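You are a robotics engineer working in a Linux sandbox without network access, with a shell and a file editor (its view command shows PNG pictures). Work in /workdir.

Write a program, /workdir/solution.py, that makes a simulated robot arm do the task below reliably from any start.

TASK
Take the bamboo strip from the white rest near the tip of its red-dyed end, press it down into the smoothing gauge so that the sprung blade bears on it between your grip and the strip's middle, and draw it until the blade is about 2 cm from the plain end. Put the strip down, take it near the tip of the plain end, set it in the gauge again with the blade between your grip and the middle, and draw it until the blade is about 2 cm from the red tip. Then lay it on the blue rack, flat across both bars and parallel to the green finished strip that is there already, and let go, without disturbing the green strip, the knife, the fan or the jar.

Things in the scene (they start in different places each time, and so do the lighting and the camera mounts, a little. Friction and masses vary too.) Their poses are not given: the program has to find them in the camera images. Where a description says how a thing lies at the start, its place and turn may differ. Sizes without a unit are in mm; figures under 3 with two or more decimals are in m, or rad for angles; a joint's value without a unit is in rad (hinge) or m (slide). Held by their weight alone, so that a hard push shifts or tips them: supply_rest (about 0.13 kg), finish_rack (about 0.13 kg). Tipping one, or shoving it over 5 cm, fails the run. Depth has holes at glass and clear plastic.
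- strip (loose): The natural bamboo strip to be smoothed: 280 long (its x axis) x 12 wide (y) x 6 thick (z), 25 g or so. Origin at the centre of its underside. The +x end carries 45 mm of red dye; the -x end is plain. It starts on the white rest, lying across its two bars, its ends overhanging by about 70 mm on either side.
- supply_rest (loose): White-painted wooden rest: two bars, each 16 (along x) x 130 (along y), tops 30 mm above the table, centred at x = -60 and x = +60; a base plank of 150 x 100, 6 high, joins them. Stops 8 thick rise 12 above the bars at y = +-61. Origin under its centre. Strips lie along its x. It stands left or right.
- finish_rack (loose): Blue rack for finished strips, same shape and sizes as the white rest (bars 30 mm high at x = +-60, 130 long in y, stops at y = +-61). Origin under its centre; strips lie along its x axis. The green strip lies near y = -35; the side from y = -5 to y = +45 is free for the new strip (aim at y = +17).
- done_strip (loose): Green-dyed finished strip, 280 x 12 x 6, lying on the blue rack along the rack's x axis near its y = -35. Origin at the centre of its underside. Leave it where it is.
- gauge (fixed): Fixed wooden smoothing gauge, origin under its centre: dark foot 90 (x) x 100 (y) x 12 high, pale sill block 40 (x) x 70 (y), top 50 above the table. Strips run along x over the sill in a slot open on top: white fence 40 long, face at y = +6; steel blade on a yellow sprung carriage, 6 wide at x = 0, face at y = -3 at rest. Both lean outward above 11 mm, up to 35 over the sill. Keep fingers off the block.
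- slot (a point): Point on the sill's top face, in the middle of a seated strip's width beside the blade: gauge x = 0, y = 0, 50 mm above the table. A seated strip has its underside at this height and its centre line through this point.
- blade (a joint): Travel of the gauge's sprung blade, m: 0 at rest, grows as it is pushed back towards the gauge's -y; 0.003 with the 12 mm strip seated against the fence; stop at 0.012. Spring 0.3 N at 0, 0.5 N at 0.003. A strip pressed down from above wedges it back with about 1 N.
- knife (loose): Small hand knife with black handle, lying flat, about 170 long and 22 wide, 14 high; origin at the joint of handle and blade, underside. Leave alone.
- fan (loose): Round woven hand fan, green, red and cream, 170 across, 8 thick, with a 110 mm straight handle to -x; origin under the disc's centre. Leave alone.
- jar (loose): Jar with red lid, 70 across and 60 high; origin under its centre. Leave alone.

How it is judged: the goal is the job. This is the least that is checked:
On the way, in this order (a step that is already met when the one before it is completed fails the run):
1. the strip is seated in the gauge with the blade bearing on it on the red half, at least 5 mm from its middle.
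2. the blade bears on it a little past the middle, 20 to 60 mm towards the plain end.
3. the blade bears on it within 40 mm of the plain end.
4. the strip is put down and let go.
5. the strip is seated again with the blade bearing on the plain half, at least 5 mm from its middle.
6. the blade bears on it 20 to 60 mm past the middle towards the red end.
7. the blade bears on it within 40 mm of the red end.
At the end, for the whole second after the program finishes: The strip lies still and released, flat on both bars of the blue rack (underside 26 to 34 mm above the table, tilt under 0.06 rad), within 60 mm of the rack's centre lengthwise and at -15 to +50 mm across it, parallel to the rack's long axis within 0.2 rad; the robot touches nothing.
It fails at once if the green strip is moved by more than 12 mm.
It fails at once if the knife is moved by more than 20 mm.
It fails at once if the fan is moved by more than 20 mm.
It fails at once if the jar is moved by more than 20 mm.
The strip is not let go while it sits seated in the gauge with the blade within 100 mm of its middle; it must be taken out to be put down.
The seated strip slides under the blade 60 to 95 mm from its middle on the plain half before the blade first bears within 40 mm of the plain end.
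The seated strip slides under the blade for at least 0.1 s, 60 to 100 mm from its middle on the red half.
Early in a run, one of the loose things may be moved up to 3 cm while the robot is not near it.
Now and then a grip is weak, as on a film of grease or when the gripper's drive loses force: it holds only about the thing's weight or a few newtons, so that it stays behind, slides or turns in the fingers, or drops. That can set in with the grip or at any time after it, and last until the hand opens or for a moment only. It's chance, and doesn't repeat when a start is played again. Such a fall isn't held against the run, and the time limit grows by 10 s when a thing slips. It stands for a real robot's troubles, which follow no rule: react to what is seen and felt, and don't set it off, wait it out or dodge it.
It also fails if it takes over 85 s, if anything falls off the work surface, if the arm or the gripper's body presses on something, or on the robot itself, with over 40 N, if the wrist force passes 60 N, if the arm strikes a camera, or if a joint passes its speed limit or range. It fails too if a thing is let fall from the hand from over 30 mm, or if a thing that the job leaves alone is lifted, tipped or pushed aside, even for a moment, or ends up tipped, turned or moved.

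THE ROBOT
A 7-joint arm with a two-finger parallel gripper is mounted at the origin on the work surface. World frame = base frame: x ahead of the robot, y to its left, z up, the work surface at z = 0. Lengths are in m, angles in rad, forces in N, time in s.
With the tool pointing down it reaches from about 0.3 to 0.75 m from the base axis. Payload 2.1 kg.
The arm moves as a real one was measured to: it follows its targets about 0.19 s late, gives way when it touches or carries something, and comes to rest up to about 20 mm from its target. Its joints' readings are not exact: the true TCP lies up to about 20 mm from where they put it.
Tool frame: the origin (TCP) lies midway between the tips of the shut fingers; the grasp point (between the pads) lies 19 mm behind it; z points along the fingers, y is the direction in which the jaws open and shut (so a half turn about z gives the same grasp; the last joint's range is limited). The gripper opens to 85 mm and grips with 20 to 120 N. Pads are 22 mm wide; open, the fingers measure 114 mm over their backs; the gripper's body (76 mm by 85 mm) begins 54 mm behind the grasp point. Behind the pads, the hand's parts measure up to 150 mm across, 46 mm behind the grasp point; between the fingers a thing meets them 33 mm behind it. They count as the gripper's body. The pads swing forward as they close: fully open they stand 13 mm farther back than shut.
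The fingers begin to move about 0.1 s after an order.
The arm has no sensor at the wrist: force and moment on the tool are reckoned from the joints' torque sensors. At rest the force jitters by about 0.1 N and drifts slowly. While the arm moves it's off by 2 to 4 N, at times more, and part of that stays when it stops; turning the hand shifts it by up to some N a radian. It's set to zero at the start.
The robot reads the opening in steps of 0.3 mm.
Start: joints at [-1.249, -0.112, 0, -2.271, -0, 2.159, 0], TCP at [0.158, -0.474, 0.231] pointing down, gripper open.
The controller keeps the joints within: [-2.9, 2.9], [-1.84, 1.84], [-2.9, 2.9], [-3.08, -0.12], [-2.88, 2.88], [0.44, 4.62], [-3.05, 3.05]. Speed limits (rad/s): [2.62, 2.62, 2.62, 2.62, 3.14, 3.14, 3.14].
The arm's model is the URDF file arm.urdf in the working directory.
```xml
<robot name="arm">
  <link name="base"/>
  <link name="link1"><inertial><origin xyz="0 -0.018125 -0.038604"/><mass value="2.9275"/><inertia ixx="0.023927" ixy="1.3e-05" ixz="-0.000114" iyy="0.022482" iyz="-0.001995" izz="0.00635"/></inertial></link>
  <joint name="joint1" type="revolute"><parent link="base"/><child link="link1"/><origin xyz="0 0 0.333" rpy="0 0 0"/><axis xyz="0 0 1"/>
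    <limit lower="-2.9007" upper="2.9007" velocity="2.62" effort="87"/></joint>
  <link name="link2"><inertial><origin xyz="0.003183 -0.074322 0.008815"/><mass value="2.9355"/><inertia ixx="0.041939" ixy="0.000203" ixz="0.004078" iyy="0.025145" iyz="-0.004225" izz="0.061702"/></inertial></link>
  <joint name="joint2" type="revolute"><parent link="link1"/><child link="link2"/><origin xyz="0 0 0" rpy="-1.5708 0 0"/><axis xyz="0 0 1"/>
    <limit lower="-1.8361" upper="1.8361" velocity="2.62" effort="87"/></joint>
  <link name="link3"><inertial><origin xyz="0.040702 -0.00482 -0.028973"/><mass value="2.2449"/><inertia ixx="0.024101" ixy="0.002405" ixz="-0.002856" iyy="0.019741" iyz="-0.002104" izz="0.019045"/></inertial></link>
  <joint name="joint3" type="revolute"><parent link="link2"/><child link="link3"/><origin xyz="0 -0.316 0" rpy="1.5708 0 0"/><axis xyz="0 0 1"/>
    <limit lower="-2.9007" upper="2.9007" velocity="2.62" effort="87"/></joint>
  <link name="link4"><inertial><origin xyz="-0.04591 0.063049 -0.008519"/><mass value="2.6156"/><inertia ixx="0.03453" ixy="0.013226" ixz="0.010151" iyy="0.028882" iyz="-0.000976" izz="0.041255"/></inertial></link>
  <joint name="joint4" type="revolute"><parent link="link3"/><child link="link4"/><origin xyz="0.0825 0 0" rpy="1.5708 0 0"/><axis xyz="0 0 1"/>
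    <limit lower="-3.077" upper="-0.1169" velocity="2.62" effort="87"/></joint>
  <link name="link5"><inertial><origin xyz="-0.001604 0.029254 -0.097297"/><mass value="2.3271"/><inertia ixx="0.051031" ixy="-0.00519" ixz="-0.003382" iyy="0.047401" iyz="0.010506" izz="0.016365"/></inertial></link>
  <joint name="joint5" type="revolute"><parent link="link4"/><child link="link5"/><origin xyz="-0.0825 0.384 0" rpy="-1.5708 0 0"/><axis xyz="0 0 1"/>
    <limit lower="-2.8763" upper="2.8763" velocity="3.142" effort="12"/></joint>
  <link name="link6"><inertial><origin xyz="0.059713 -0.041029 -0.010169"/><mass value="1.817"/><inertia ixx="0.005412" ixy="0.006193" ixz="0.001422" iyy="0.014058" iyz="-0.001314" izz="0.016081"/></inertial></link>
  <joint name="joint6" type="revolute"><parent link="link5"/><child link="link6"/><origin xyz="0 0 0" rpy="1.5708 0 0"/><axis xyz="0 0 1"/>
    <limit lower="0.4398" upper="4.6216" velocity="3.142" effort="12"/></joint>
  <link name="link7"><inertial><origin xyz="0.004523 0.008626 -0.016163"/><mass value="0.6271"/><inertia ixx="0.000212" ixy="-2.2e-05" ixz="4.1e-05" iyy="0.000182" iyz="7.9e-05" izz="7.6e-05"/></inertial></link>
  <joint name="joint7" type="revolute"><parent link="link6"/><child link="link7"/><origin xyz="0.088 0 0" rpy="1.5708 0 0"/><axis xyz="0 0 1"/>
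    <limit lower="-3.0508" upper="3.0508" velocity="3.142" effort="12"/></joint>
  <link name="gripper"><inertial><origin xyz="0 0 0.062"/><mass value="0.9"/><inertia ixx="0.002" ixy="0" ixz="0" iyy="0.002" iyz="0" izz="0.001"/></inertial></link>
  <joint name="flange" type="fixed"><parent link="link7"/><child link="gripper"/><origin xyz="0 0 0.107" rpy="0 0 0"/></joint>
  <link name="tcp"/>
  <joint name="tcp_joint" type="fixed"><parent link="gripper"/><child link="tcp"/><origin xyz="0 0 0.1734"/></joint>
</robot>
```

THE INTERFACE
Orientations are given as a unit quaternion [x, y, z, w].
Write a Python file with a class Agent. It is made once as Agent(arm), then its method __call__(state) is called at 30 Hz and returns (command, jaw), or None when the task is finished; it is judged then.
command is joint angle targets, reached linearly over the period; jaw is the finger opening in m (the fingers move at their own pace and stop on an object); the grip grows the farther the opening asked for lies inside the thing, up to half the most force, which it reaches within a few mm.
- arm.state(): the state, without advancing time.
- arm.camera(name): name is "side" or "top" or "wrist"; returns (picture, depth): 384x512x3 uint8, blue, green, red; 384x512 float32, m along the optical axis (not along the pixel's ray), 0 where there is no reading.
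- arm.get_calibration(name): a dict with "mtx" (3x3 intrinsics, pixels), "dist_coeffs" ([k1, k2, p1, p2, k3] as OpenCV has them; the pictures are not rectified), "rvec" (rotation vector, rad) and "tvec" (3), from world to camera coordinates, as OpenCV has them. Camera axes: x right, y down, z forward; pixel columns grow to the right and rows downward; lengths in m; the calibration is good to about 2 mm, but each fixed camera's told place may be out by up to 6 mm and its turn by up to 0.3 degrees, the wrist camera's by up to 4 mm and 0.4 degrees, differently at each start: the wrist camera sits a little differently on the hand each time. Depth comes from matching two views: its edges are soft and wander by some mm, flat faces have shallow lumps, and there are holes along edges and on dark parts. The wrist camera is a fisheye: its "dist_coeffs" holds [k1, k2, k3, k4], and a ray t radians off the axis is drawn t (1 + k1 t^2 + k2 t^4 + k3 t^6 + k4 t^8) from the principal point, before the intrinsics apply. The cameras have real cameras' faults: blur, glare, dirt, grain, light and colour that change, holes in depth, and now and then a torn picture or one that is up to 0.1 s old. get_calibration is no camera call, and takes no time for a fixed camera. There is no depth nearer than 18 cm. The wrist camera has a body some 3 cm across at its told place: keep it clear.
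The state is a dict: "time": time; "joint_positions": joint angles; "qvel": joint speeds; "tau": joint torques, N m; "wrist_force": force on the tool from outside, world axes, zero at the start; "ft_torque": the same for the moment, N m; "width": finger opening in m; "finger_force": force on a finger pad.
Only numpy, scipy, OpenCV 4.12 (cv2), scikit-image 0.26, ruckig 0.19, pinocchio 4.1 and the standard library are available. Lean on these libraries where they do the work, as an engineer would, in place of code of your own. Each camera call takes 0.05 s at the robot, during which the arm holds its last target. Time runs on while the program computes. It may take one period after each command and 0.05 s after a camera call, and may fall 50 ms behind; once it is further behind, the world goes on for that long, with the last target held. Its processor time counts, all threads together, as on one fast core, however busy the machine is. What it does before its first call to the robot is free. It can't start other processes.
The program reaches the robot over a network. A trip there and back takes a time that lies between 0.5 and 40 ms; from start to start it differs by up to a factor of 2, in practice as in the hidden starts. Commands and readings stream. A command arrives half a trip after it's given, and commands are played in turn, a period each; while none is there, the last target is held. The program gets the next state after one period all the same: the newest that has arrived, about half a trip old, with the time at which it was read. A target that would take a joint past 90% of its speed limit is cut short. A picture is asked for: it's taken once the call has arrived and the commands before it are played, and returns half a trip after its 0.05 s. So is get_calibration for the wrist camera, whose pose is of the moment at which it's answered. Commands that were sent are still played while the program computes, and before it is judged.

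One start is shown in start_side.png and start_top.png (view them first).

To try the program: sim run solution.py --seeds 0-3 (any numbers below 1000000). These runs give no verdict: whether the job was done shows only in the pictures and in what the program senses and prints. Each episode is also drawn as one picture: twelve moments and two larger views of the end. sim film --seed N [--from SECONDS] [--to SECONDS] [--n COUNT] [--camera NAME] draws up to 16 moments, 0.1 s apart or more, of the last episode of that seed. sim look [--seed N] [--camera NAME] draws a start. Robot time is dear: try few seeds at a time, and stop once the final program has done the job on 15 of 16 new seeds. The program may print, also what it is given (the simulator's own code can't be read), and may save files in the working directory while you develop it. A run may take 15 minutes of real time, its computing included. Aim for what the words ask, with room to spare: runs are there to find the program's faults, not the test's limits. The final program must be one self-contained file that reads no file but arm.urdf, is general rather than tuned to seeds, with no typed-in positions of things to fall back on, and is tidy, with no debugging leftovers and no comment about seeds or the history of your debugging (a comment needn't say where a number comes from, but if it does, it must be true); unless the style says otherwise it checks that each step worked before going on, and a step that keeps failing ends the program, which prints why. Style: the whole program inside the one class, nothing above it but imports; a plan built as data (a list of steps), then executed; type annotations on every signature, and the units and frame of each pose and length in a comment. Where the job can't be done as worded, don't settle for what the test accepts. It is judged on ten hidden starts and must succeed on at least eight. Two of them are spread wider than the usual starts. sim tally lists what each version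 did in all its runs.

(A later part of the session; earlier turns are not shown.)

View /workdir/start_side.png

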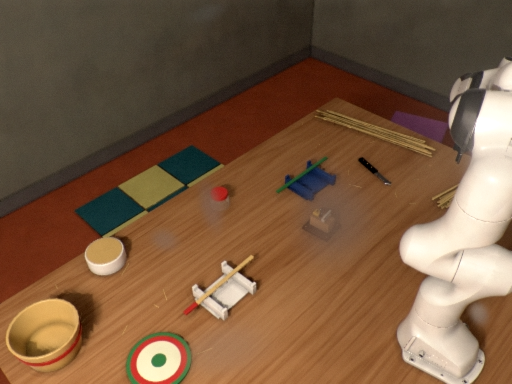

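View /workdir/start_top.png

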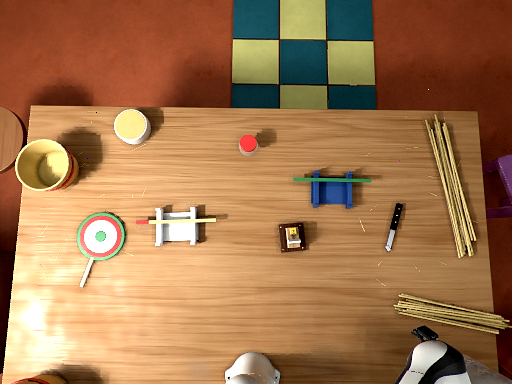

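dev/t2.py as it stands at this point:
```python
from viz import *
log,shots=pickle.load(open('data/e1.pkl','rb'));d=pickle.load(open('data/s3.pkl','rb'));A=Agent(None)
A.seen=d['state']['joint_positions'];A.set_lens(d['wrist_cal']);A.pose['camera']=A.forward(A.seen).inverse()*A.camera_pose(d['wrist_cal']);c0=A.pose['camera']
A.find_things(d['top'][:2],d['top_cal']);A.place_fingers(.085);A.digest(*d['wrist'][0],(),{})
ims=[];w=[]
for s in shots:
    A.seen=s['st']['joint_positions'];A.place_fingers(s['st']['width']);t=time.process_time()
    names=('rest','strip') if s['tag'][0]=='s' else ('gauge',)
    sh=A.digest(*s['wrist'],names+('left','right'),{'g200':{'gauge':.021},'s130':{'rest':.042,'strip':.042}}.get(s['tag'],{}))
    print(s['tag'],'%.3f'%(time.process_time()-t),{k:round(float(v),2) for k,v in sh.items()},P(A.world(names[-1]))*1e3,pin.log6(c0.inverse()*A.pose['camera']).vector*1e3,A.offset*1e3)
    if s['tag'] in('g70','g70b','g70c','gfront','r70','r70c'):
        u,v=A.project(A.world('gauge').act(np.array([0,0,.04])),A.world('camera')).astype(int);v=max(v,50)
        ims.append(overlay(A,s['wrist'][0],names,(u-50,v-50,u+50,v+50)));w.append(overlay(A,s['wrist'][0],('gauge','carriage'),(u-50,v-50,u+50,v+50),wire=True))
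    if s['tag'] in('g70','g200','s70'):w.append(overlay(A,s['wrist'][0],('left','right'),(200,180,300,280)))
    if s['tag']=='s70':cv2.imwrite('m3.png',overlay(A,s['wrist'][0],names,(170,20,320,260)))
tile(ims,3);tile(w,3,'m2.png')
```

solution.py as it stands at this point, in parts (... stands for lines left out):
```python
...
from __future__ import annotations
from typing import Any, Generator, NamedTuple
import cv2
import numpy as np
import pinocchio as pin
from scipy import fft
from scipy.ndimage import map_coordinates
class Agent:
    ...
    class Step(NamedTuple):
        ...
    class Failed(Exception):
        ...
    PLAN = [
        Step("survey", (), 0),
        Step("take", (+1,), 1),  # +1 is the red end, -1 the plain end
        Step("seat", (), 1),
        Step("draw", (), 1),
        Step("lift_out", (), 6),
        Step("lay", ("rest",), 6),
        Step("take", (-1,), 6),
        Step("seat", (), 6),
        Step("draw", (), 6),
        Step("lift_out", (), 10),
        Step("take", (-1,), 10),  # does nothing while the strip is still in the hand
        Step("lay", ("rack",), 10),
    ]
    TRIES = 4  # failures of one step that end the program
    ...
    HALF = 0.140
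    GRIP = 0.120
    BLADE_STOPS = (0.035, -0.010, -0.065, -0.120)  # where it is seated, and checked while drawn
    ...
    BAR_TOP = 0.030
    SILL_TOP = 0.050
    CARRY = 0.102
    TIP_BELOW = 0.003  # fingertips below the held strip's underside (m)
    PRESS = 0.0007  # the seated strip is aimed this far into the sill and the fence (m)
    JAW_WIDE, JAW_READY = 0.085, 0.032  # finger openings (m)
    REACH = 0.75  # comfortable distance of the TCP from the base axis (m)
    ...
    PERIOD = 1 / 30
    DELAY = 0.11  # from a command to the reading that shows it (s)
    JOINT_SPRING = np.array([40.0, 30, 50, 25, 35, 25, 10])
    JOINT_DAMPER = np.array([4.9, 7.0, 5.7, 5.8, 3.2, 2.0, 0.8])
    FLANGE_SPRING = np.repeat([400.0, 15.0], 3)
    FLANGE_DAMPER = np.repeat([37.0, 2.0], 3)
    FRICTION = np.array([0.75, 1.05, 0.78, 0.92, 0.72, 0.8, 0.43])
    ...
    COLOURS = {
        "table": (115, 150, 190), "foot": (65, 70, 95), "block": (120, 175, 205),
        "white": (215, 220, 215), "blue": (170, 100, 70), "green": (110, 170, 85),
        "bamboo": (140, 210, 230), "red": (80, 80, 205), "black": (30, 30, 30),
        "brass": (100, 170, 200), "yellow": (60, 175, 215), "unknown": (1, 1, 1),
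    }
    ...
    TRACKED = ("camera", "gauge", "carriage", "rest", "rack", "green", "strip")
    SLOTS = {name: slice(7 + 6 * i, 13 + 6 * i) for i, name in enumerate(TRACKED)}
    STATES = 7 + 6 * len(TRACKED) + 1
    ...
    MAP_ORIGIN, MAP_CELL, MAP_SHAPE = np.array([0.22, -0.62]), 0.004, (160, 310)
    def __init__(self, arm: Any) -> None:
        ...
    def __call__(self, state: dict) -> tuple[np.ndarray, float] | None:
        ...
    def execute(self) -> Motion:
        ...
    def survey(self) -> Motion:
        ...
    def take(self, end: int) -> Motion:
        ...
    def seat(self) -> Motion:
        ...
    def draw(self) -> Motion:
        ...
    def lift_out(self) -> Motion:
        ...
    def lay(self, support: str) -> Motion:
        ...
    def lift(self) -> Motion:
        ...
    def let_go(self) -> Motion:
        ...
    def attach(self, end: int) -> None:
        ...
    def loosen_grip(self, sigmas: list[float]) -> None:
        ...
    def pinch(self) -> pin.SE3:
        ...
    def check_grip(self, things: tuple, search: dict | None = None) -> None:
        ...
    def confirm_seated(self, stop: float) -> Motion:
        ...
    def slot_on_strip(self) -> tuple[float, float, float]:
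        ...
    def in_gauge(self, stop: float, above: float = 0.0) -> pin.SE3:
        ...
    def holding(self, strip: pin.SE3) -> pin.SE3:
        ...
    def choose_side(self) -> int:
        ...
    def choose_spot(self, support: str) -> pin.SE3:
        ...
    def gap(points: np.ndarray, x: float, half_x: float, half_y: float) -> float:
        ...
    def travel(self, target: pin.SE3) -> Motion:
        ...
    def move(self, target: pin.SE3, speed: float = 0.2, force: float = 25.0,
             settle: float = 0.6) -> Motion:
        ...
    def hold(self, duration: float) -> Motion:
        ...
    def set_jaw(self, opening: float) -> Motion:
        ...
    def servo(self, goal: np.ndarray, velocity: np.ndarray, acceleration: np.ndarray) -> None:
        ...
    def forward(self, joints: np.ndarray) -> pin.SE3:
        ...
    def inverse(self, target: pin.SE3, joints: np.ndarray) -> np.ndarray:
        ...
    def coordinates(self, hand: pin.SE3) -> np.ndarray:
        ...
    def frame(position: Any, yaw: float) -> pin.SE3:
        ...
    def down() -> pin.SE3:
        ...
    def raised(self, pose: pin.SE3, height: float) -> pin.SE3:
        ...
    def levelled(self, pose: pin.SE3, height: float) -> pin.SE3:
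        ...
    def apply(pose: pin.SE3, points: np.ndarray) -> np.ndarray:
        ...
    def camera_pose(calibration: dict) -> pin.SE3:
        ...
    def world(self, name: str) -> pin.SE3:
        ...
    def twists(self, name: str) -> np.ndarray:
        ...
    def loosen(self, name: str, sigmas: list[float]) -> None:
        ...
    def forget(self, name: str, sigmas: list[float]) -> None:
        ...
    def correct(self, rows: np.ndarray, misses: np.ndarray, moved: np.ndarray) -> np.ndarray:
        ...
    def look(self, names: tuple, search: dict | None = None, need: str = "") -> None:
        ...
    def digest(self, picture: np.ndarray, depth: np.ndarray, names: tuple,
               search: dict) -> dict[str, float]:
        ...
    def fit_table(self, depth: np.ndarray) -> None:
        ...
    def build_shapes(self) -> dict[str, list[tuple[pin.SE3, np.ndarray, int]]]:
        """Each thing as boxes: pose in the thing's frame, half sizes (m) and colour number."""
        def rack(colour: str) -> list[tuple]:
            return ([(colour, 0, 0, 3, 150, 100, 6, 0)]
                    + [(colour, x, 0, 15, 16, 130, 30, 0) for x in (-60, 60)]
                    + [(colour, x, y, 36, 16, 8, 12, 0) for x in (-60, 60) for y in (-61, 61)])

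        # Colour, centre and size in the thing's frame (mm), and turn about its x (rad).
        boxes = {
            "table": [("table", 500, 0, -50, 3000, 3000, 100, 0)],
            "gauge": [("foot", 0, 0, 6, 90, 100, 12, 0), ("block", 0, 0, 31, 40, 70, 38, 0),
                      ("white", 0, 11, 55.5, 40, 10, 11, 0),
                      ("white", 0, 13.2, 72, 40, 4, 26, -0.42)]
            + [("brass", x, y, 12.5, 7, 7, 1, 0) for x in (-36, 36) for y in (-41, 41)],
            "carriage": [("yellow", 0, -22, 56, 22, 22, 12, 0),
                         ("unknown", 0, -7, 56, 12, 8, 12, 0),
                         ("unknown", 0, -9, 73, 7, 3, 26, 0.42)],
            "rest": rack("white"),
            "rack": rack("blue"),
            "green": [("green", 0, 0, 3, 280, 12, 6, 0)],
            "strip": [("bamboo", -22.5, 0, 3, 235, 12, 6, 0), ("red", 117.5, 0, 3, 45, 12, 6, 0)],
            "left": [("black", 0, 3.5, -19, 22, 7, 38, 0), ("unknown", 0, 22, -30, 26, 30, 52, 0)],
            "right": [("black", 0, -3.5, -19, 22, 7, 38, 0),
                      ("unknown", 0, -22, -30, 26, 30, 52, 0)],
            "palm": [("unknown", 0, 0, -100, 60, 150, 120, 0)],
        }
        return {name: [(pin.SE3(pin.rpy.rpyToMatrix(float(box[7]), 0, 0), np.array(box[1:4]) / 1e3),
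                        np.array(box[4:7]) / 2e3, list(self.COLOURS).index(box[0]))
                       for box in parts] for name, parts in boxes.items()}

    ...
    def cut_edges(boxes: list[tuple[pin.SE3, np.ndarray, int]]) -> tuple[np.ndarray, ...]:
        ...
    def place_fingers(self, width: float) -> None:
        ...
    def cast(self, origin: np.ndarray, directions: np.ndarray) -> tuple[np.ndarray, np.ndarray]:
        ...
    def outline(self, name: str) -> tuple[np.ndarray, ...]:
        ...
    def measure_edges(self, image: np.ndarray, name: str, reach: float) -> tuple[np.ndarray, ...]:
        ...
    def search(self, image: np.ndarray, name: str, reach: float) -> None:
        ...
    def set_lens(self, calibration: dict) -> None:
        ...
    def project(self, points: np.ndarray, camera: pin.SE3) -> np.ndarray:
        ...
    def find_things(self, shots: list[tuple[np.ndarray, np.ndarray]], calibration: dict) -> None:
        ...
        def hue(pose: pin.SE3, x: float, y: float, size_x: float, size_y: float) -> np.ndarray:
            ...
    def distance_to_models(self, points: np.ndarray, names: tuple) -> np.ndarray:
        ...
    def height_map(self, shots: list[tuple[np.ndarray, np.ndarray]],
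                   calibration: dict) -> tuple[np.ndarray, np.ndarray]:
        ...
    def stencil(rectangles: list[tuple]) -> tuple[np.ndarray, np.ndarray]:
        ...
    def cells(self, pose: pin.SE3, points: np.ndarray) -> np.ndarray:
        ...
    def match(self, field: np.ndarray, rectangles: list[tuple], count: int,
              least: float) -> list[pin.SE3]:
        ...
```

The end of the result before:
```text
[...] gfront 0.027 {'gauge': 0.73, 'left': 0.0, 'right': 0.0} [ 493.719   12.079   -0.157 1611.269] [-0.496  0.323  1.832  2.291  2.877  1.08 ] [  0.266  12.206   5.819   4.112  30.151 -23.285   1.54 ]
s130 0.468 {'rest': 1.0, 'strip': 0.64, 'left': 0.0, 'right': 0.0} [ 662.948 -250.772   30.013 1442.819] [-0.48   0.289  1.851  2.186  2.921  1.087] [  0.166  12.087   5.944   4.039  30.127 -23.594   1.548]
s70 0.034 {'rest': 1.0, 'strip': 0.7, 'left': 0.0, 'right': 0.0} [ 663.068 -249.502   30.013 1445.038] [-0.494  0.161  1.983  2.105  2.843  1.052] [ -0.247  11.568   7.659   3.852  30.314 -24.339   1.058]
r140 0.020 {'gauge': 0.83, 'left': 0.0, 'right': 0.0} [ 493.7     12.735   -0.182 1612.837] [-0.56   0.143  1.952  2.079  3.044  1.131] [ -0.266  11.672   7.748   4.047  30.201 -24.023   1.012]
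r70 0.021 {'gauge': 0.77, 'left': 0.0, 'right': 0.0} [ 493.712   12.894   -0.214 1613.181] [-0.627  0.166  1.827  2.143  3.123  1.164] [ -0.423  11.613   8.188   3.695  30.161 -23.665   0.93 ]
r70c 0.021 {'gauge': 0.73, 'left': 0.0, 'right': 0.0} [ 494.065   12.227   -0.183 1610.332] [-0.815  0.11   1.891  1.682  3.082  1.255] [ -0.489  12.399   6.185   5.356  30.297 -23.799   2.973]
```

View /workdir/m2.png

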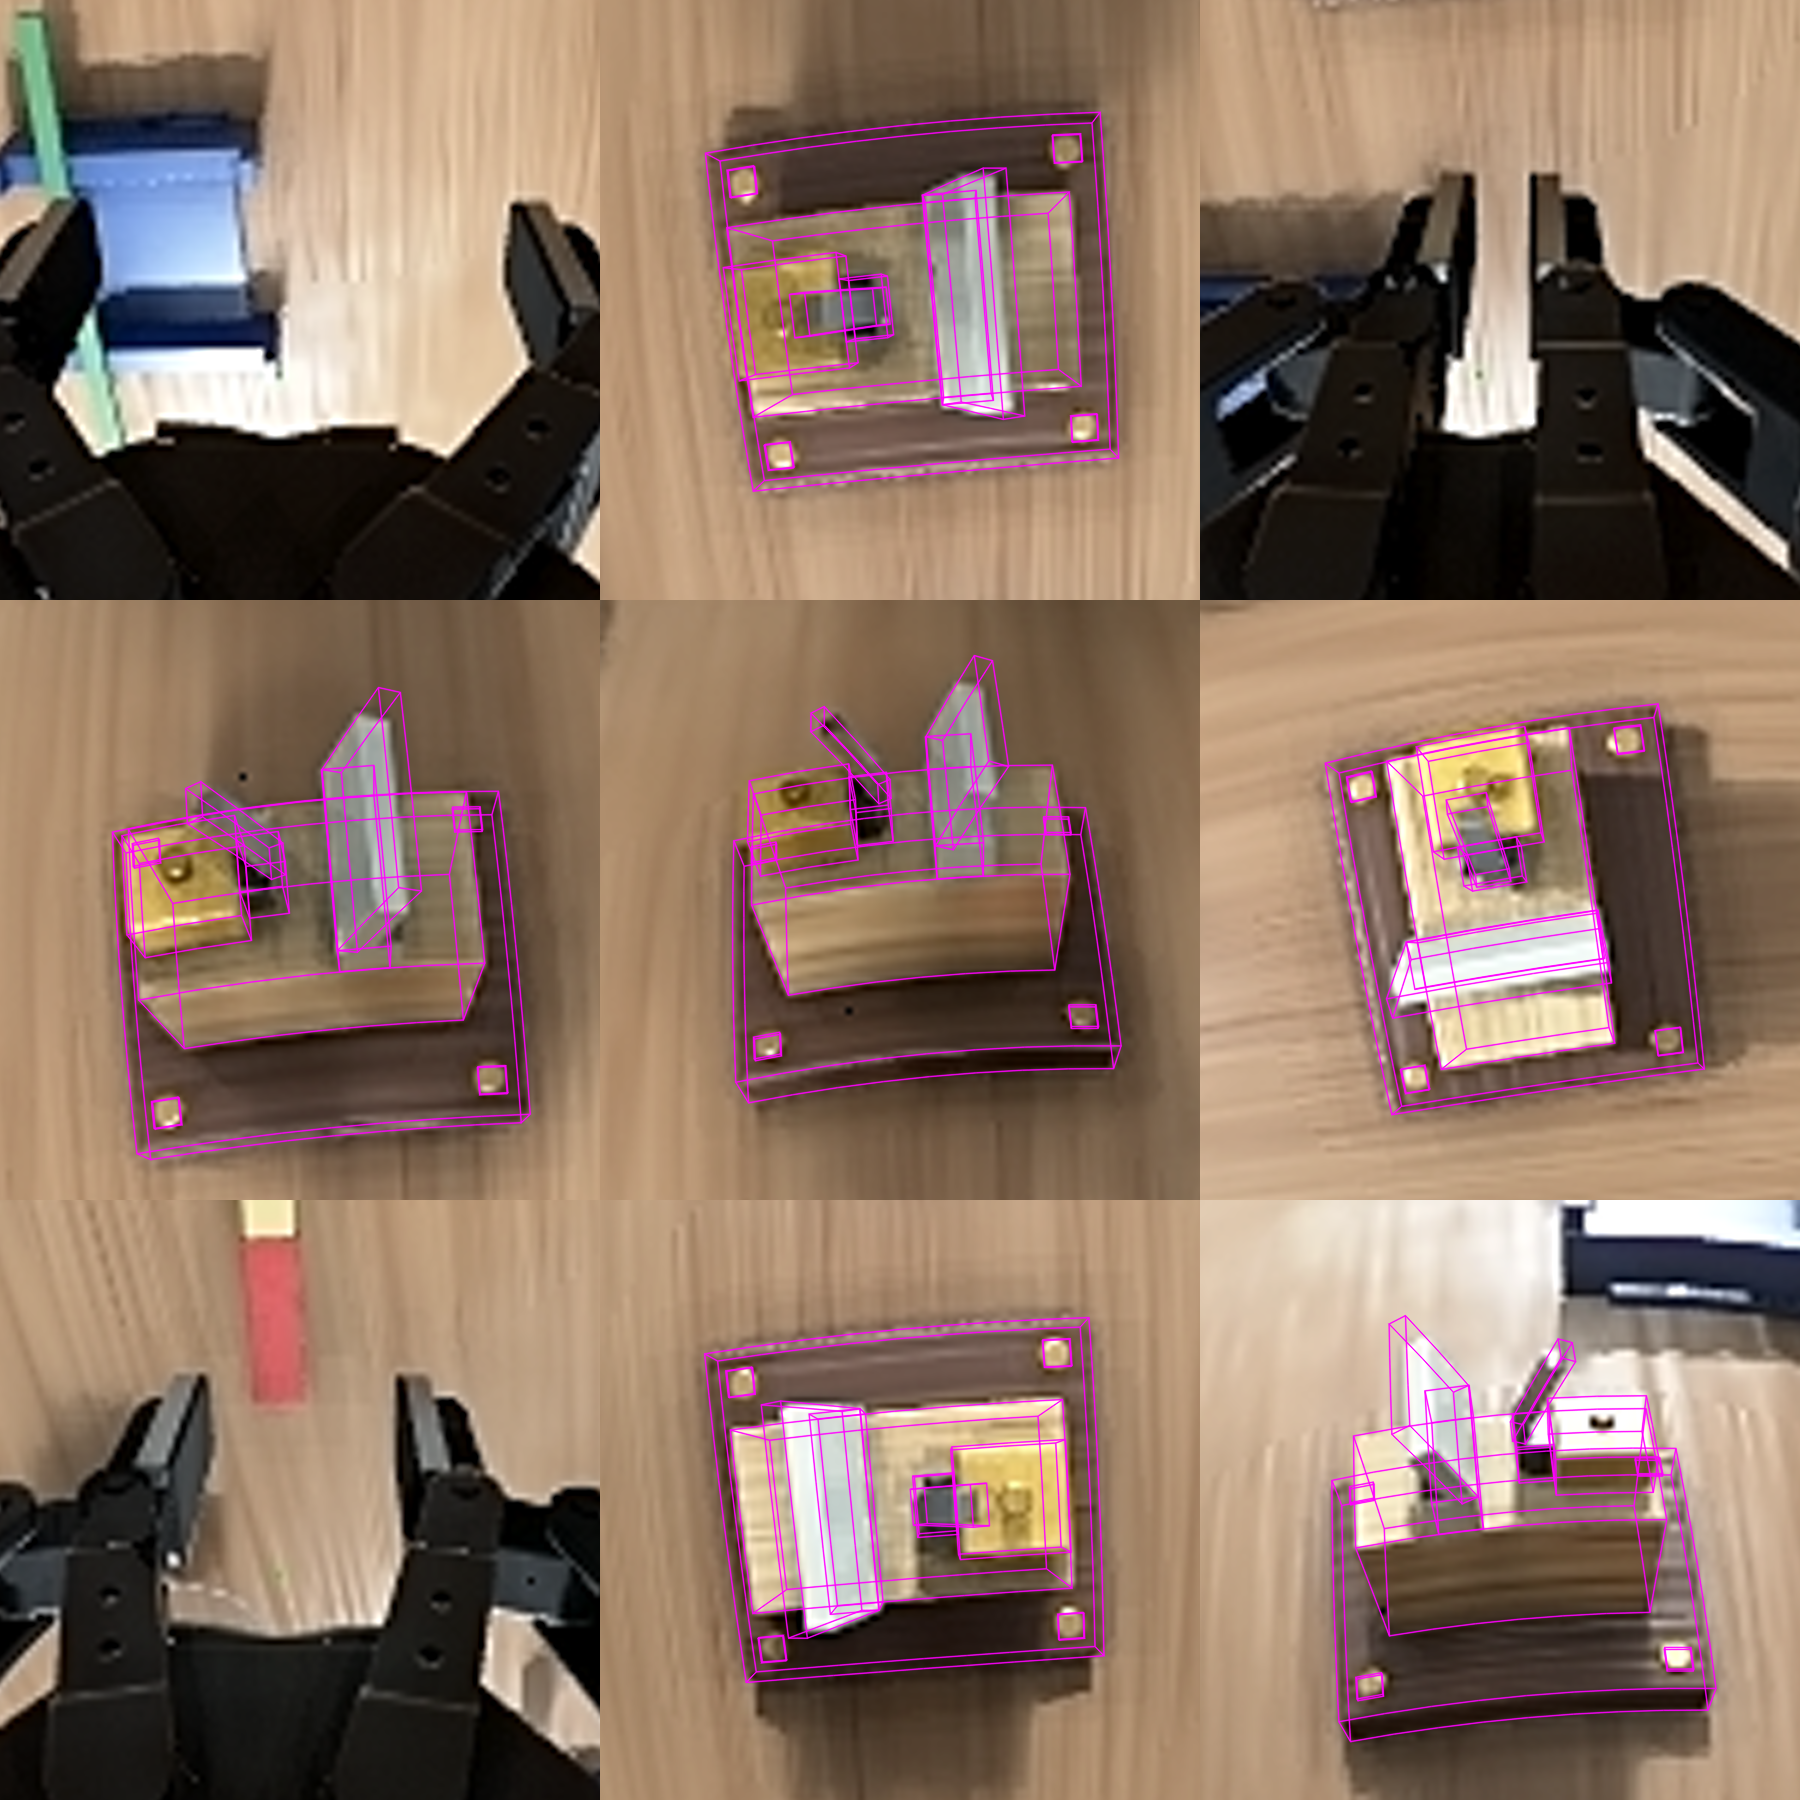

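```bash
cd /workdir; python3 - <<'E'
s=open('solution.py').read()
a=s.index('            "left": [("black"');b=s.index('        }\n        return {name: [(pin.SE3(pin.rpy')
s=s[:a]+'''            "left": finger(1),
            "right": finger(-1),
            "palm": [("unknown", 0, 0, -115, 30, 150, 84, 0)],
'''+s[b:]
s=s.replace('''        # Colour, centre and size''','''        def finger(sign: int) -> list[tuple]:
            return [("black", 0, sign * 3.5, -19, 22, 7, 38, 0),
                    ("unknown", 0, sign * 12, -20, 22, 10, 34, 0),
                    ("unknown", 0, sign * 28, -60, 40, 56, 50, 0)]

        # Colour, centre and size''')
open('solution.py','w').write(s)
E
cat >> dev/t2.py <<'E'
E
cat > dev/t3.py <<'E'
src=open('dev/t2.py').read().replace("    print(s['tag']","    keep.append((dict(A.pose),A.offset,A.seen,cv2.GaussianBlur(s['wrist'][0].astype(np.float32),(0,0),.6),s['tag']))\n    print(s['tag']").replace("ims=[]","keep=[];ims=[]")
exec(src)
from scipy.optimize import least_squares
keep=[k for k in keep if k[4][0]!='s' and k[4]!='g200']
def box(c,*v):return (pin.SE3(pin.rpy.rpyToMatrix(float(v[6]),0,0),np.array(v[:3])/1e3),np.array(v[3:6])/2e3,list(A.COLOURS).index(c))
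def setp(p):
    g=A.shapes['gauge'];g[2]=box('white',0,6+p[0]/2,55.5,40,p[0],11,0);g[3]=box('white',0,p[1],p[2],40,p[3],p[4],p[5]/20)
    g[4:]=[box('brass',x*p[6],y*p[7],12.5,p[8],p[8],1,0) for x in(-1,1) for y in (-1,1)]
    A.shapes['carriage'][0]=box('yellow',0,p[9],50+p[12]/2,p[10],p[11],p[12],0)
    for n in('gauge','carriage'):A.edges[n]=A.cut_edges(A.shapes[n])
def cost(p):
    setp(p);c=0;n=0
    for A.pose,A.offset,A.seen,im,_ in keep:
        for nm in('gauge','carriage'):
            _,m,s=A.measure_edges(im,nm,3.);c+=np.where(np.isfinite(s),np.log1p((m/.5)**2),2.5).sum();n+=len(m)
    return c/n
p=np.array([10,12.3,70.5,4,23,-7.5,36,41,7,-22,21,21,11.]);b=cost(p)
for st in(1,1,.5,.5,.25):
    for i in range(len(p)):
        for sg in(1,-1):
            t=p.copy();t[i]+=sg*st;c=cost(t)
            if c<b:p,b=t,c;break
    print(p,b)
setp(p);w=[]
for k,s in zip(keep,[s for s in shots if s['tag'][0]!='s' and s['tag']!='g200']):
    A.pose,A.offset,A.seen=k[:3];u,v=A.project(A.world('gauge').act(np.array([0,0,.04])),A.world('camera')).astype(int);v=max(v,50)
    w.append(overlay(A,s['wrist'][0],('gauge','carriage'),(u-50,v-50,u+50,v+50)))
tile(w[1:5]+w[6:],3)
E
OMP_NUM_THREADS=1 python3 dev/t3.py; python3 -c "
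import cv2,numpy as np
a=cv2.imread('m2.png');cv2.imwrite('m.png',np.vstack([cv2.imread('m.png'),np.hstack([a[:600,:600],a[:600,1200:],a[1200:,:600]])]))"
```

View /workdir/m.png

View /workdir/m3.png

```text
g200 0.087 {'gauge': 0.89, 'left': 0.5, 'right': 0.67} [ 492.025    6.9      0.005 1603.95 ] [-0.968  0.594  3.363  1.213  1.728  0.704] [ -0.042   3.649  -6.507  -1.608  28.861 -27.128  -1.486]
g110 0.027 {'gauge': 0.88, 'left': 0.67, 'right': 0.67} [ 493.043   10.03    -0.035 1610.957] [-0.946  0.51   3.318  1.642  1.626  1.02 ] [ -0.331   5.655   0.033   0.267  29.649 -26.95   -3.635]
g70 0.034 {'gauge': 0.78, 'left': 0.67, 'right': 0.17} [ 492.899   11.373   -0.071 1610.903] [-0.947  0.551  3.218  1.953  1.633  1.096] [ -0.308   5.824   2.829  -0.188  30.117 -26.394  -1.451]
g70b 0.030 {'gauge': 0.84, 'left': 0.67, 'right': 0.17} [ 493.743   13.026   -0.128 1610.38 ] [-1.003  0.584  3.134  2.174  2.062  1.319] [ -0.12    8.629   5.988   3.4    30.646 -26.28    2.019]
g70c 0.029 {'gauge': 0.92, 'left': 0.67, 'right': 0.17} [ 494.515   13.077   -0.173 1610.813] [-1.054  0.614  3.04   2.411  2.401  1.465] [  0.311  10.348   6.181   5.584  30.642 -26.172   1.277]
gfront 0.032 {'gauge': 0.74, 'left': 0.67, 'right': 0.17} [ 494.143   12.825   -0.163 1609.819] [-1.077  0.293  3.026  2.641  2.777  1.569] [  0.032   9.918   6.585   5.169  30.421 -25.593   2.935]
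s130 0.402 {'rest': 1.0, 'strip': 0.62, 'left': 0.83, 'right': 0.5} [ 663.753 -250.31    30.013 1440.994] [-1.088  0.29   2.809  2.606  2.876  1.513] [ -0.2    11.26    6.638   5.593  30.494 -25.547   2.884]
s70 0.039 {'rest': 1.0, 'strip': 0.74, 'left': 0.67, 'right': 0.5} [ 663.775 -249.183   30.017 1442.759] [-1.09   0.231  2.916  2.533  2.85   1.348] [ -0.477  10.865   7.917   5.283  30.658 -26.181   2.745]
r140 0.031 {'gauge': 0.83, 'left': 0.67, 'right': 0.67} [ 493.652   12.975   -0.185 1609.361] [-1.068  0.296  2.787  2.581  2.919  1.763] [ -0.164  10.248   8.165   4.185  30.986 -24.956   3.249]
r70 0.032 {'gauge': 0.77, 'left': 0.67, 'right': 0.67} [ 493.631   13.226   -0.219 1610.206] [-1.064  0.264  2.722  2.52   2.863  1.851] [ -0.227   9.99    9.047   3.907  30.742 -24.967   3.027]
r70c 0.033 {'gauge': 0.71, 'left': 0.67, 'right': 0.67} [ 494.135   12.547   -0.194 1608.773] [-1.073  0.146  2.786  2.049  2.837  1.794] [ -0.15   11.015   6.927   5.844  30.562 -25.565   3.653]
[ 11.   12.3  70.5   4.   22.   -7.5  35.   40.    7.  -23.   20.   22.   11. ] 0.7445064160196792
[ 12.   12.3  69.5   5.   21.   -7.5  35.   40.    7.  -24.   19.   23.   11. ] 0.6937545673685019
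[ 12.   12.3  69.5   5.   21.   -7.5  35.5  40.5   6.5 -24.5  18.5  23.   10.5] 0.6684726809172203
[ 12.   12.3  69.5   5.   21.   -7.5  35.5  40.5   6.5 -24.   18.   23.5  10.5] 0.6586473667494162
[ 12.    12.05  69.25   5.    20.75  -7.5   35.5   40.5    6.5  -23.75  17.75  23.5   10.75] 0.6467702765425302
```

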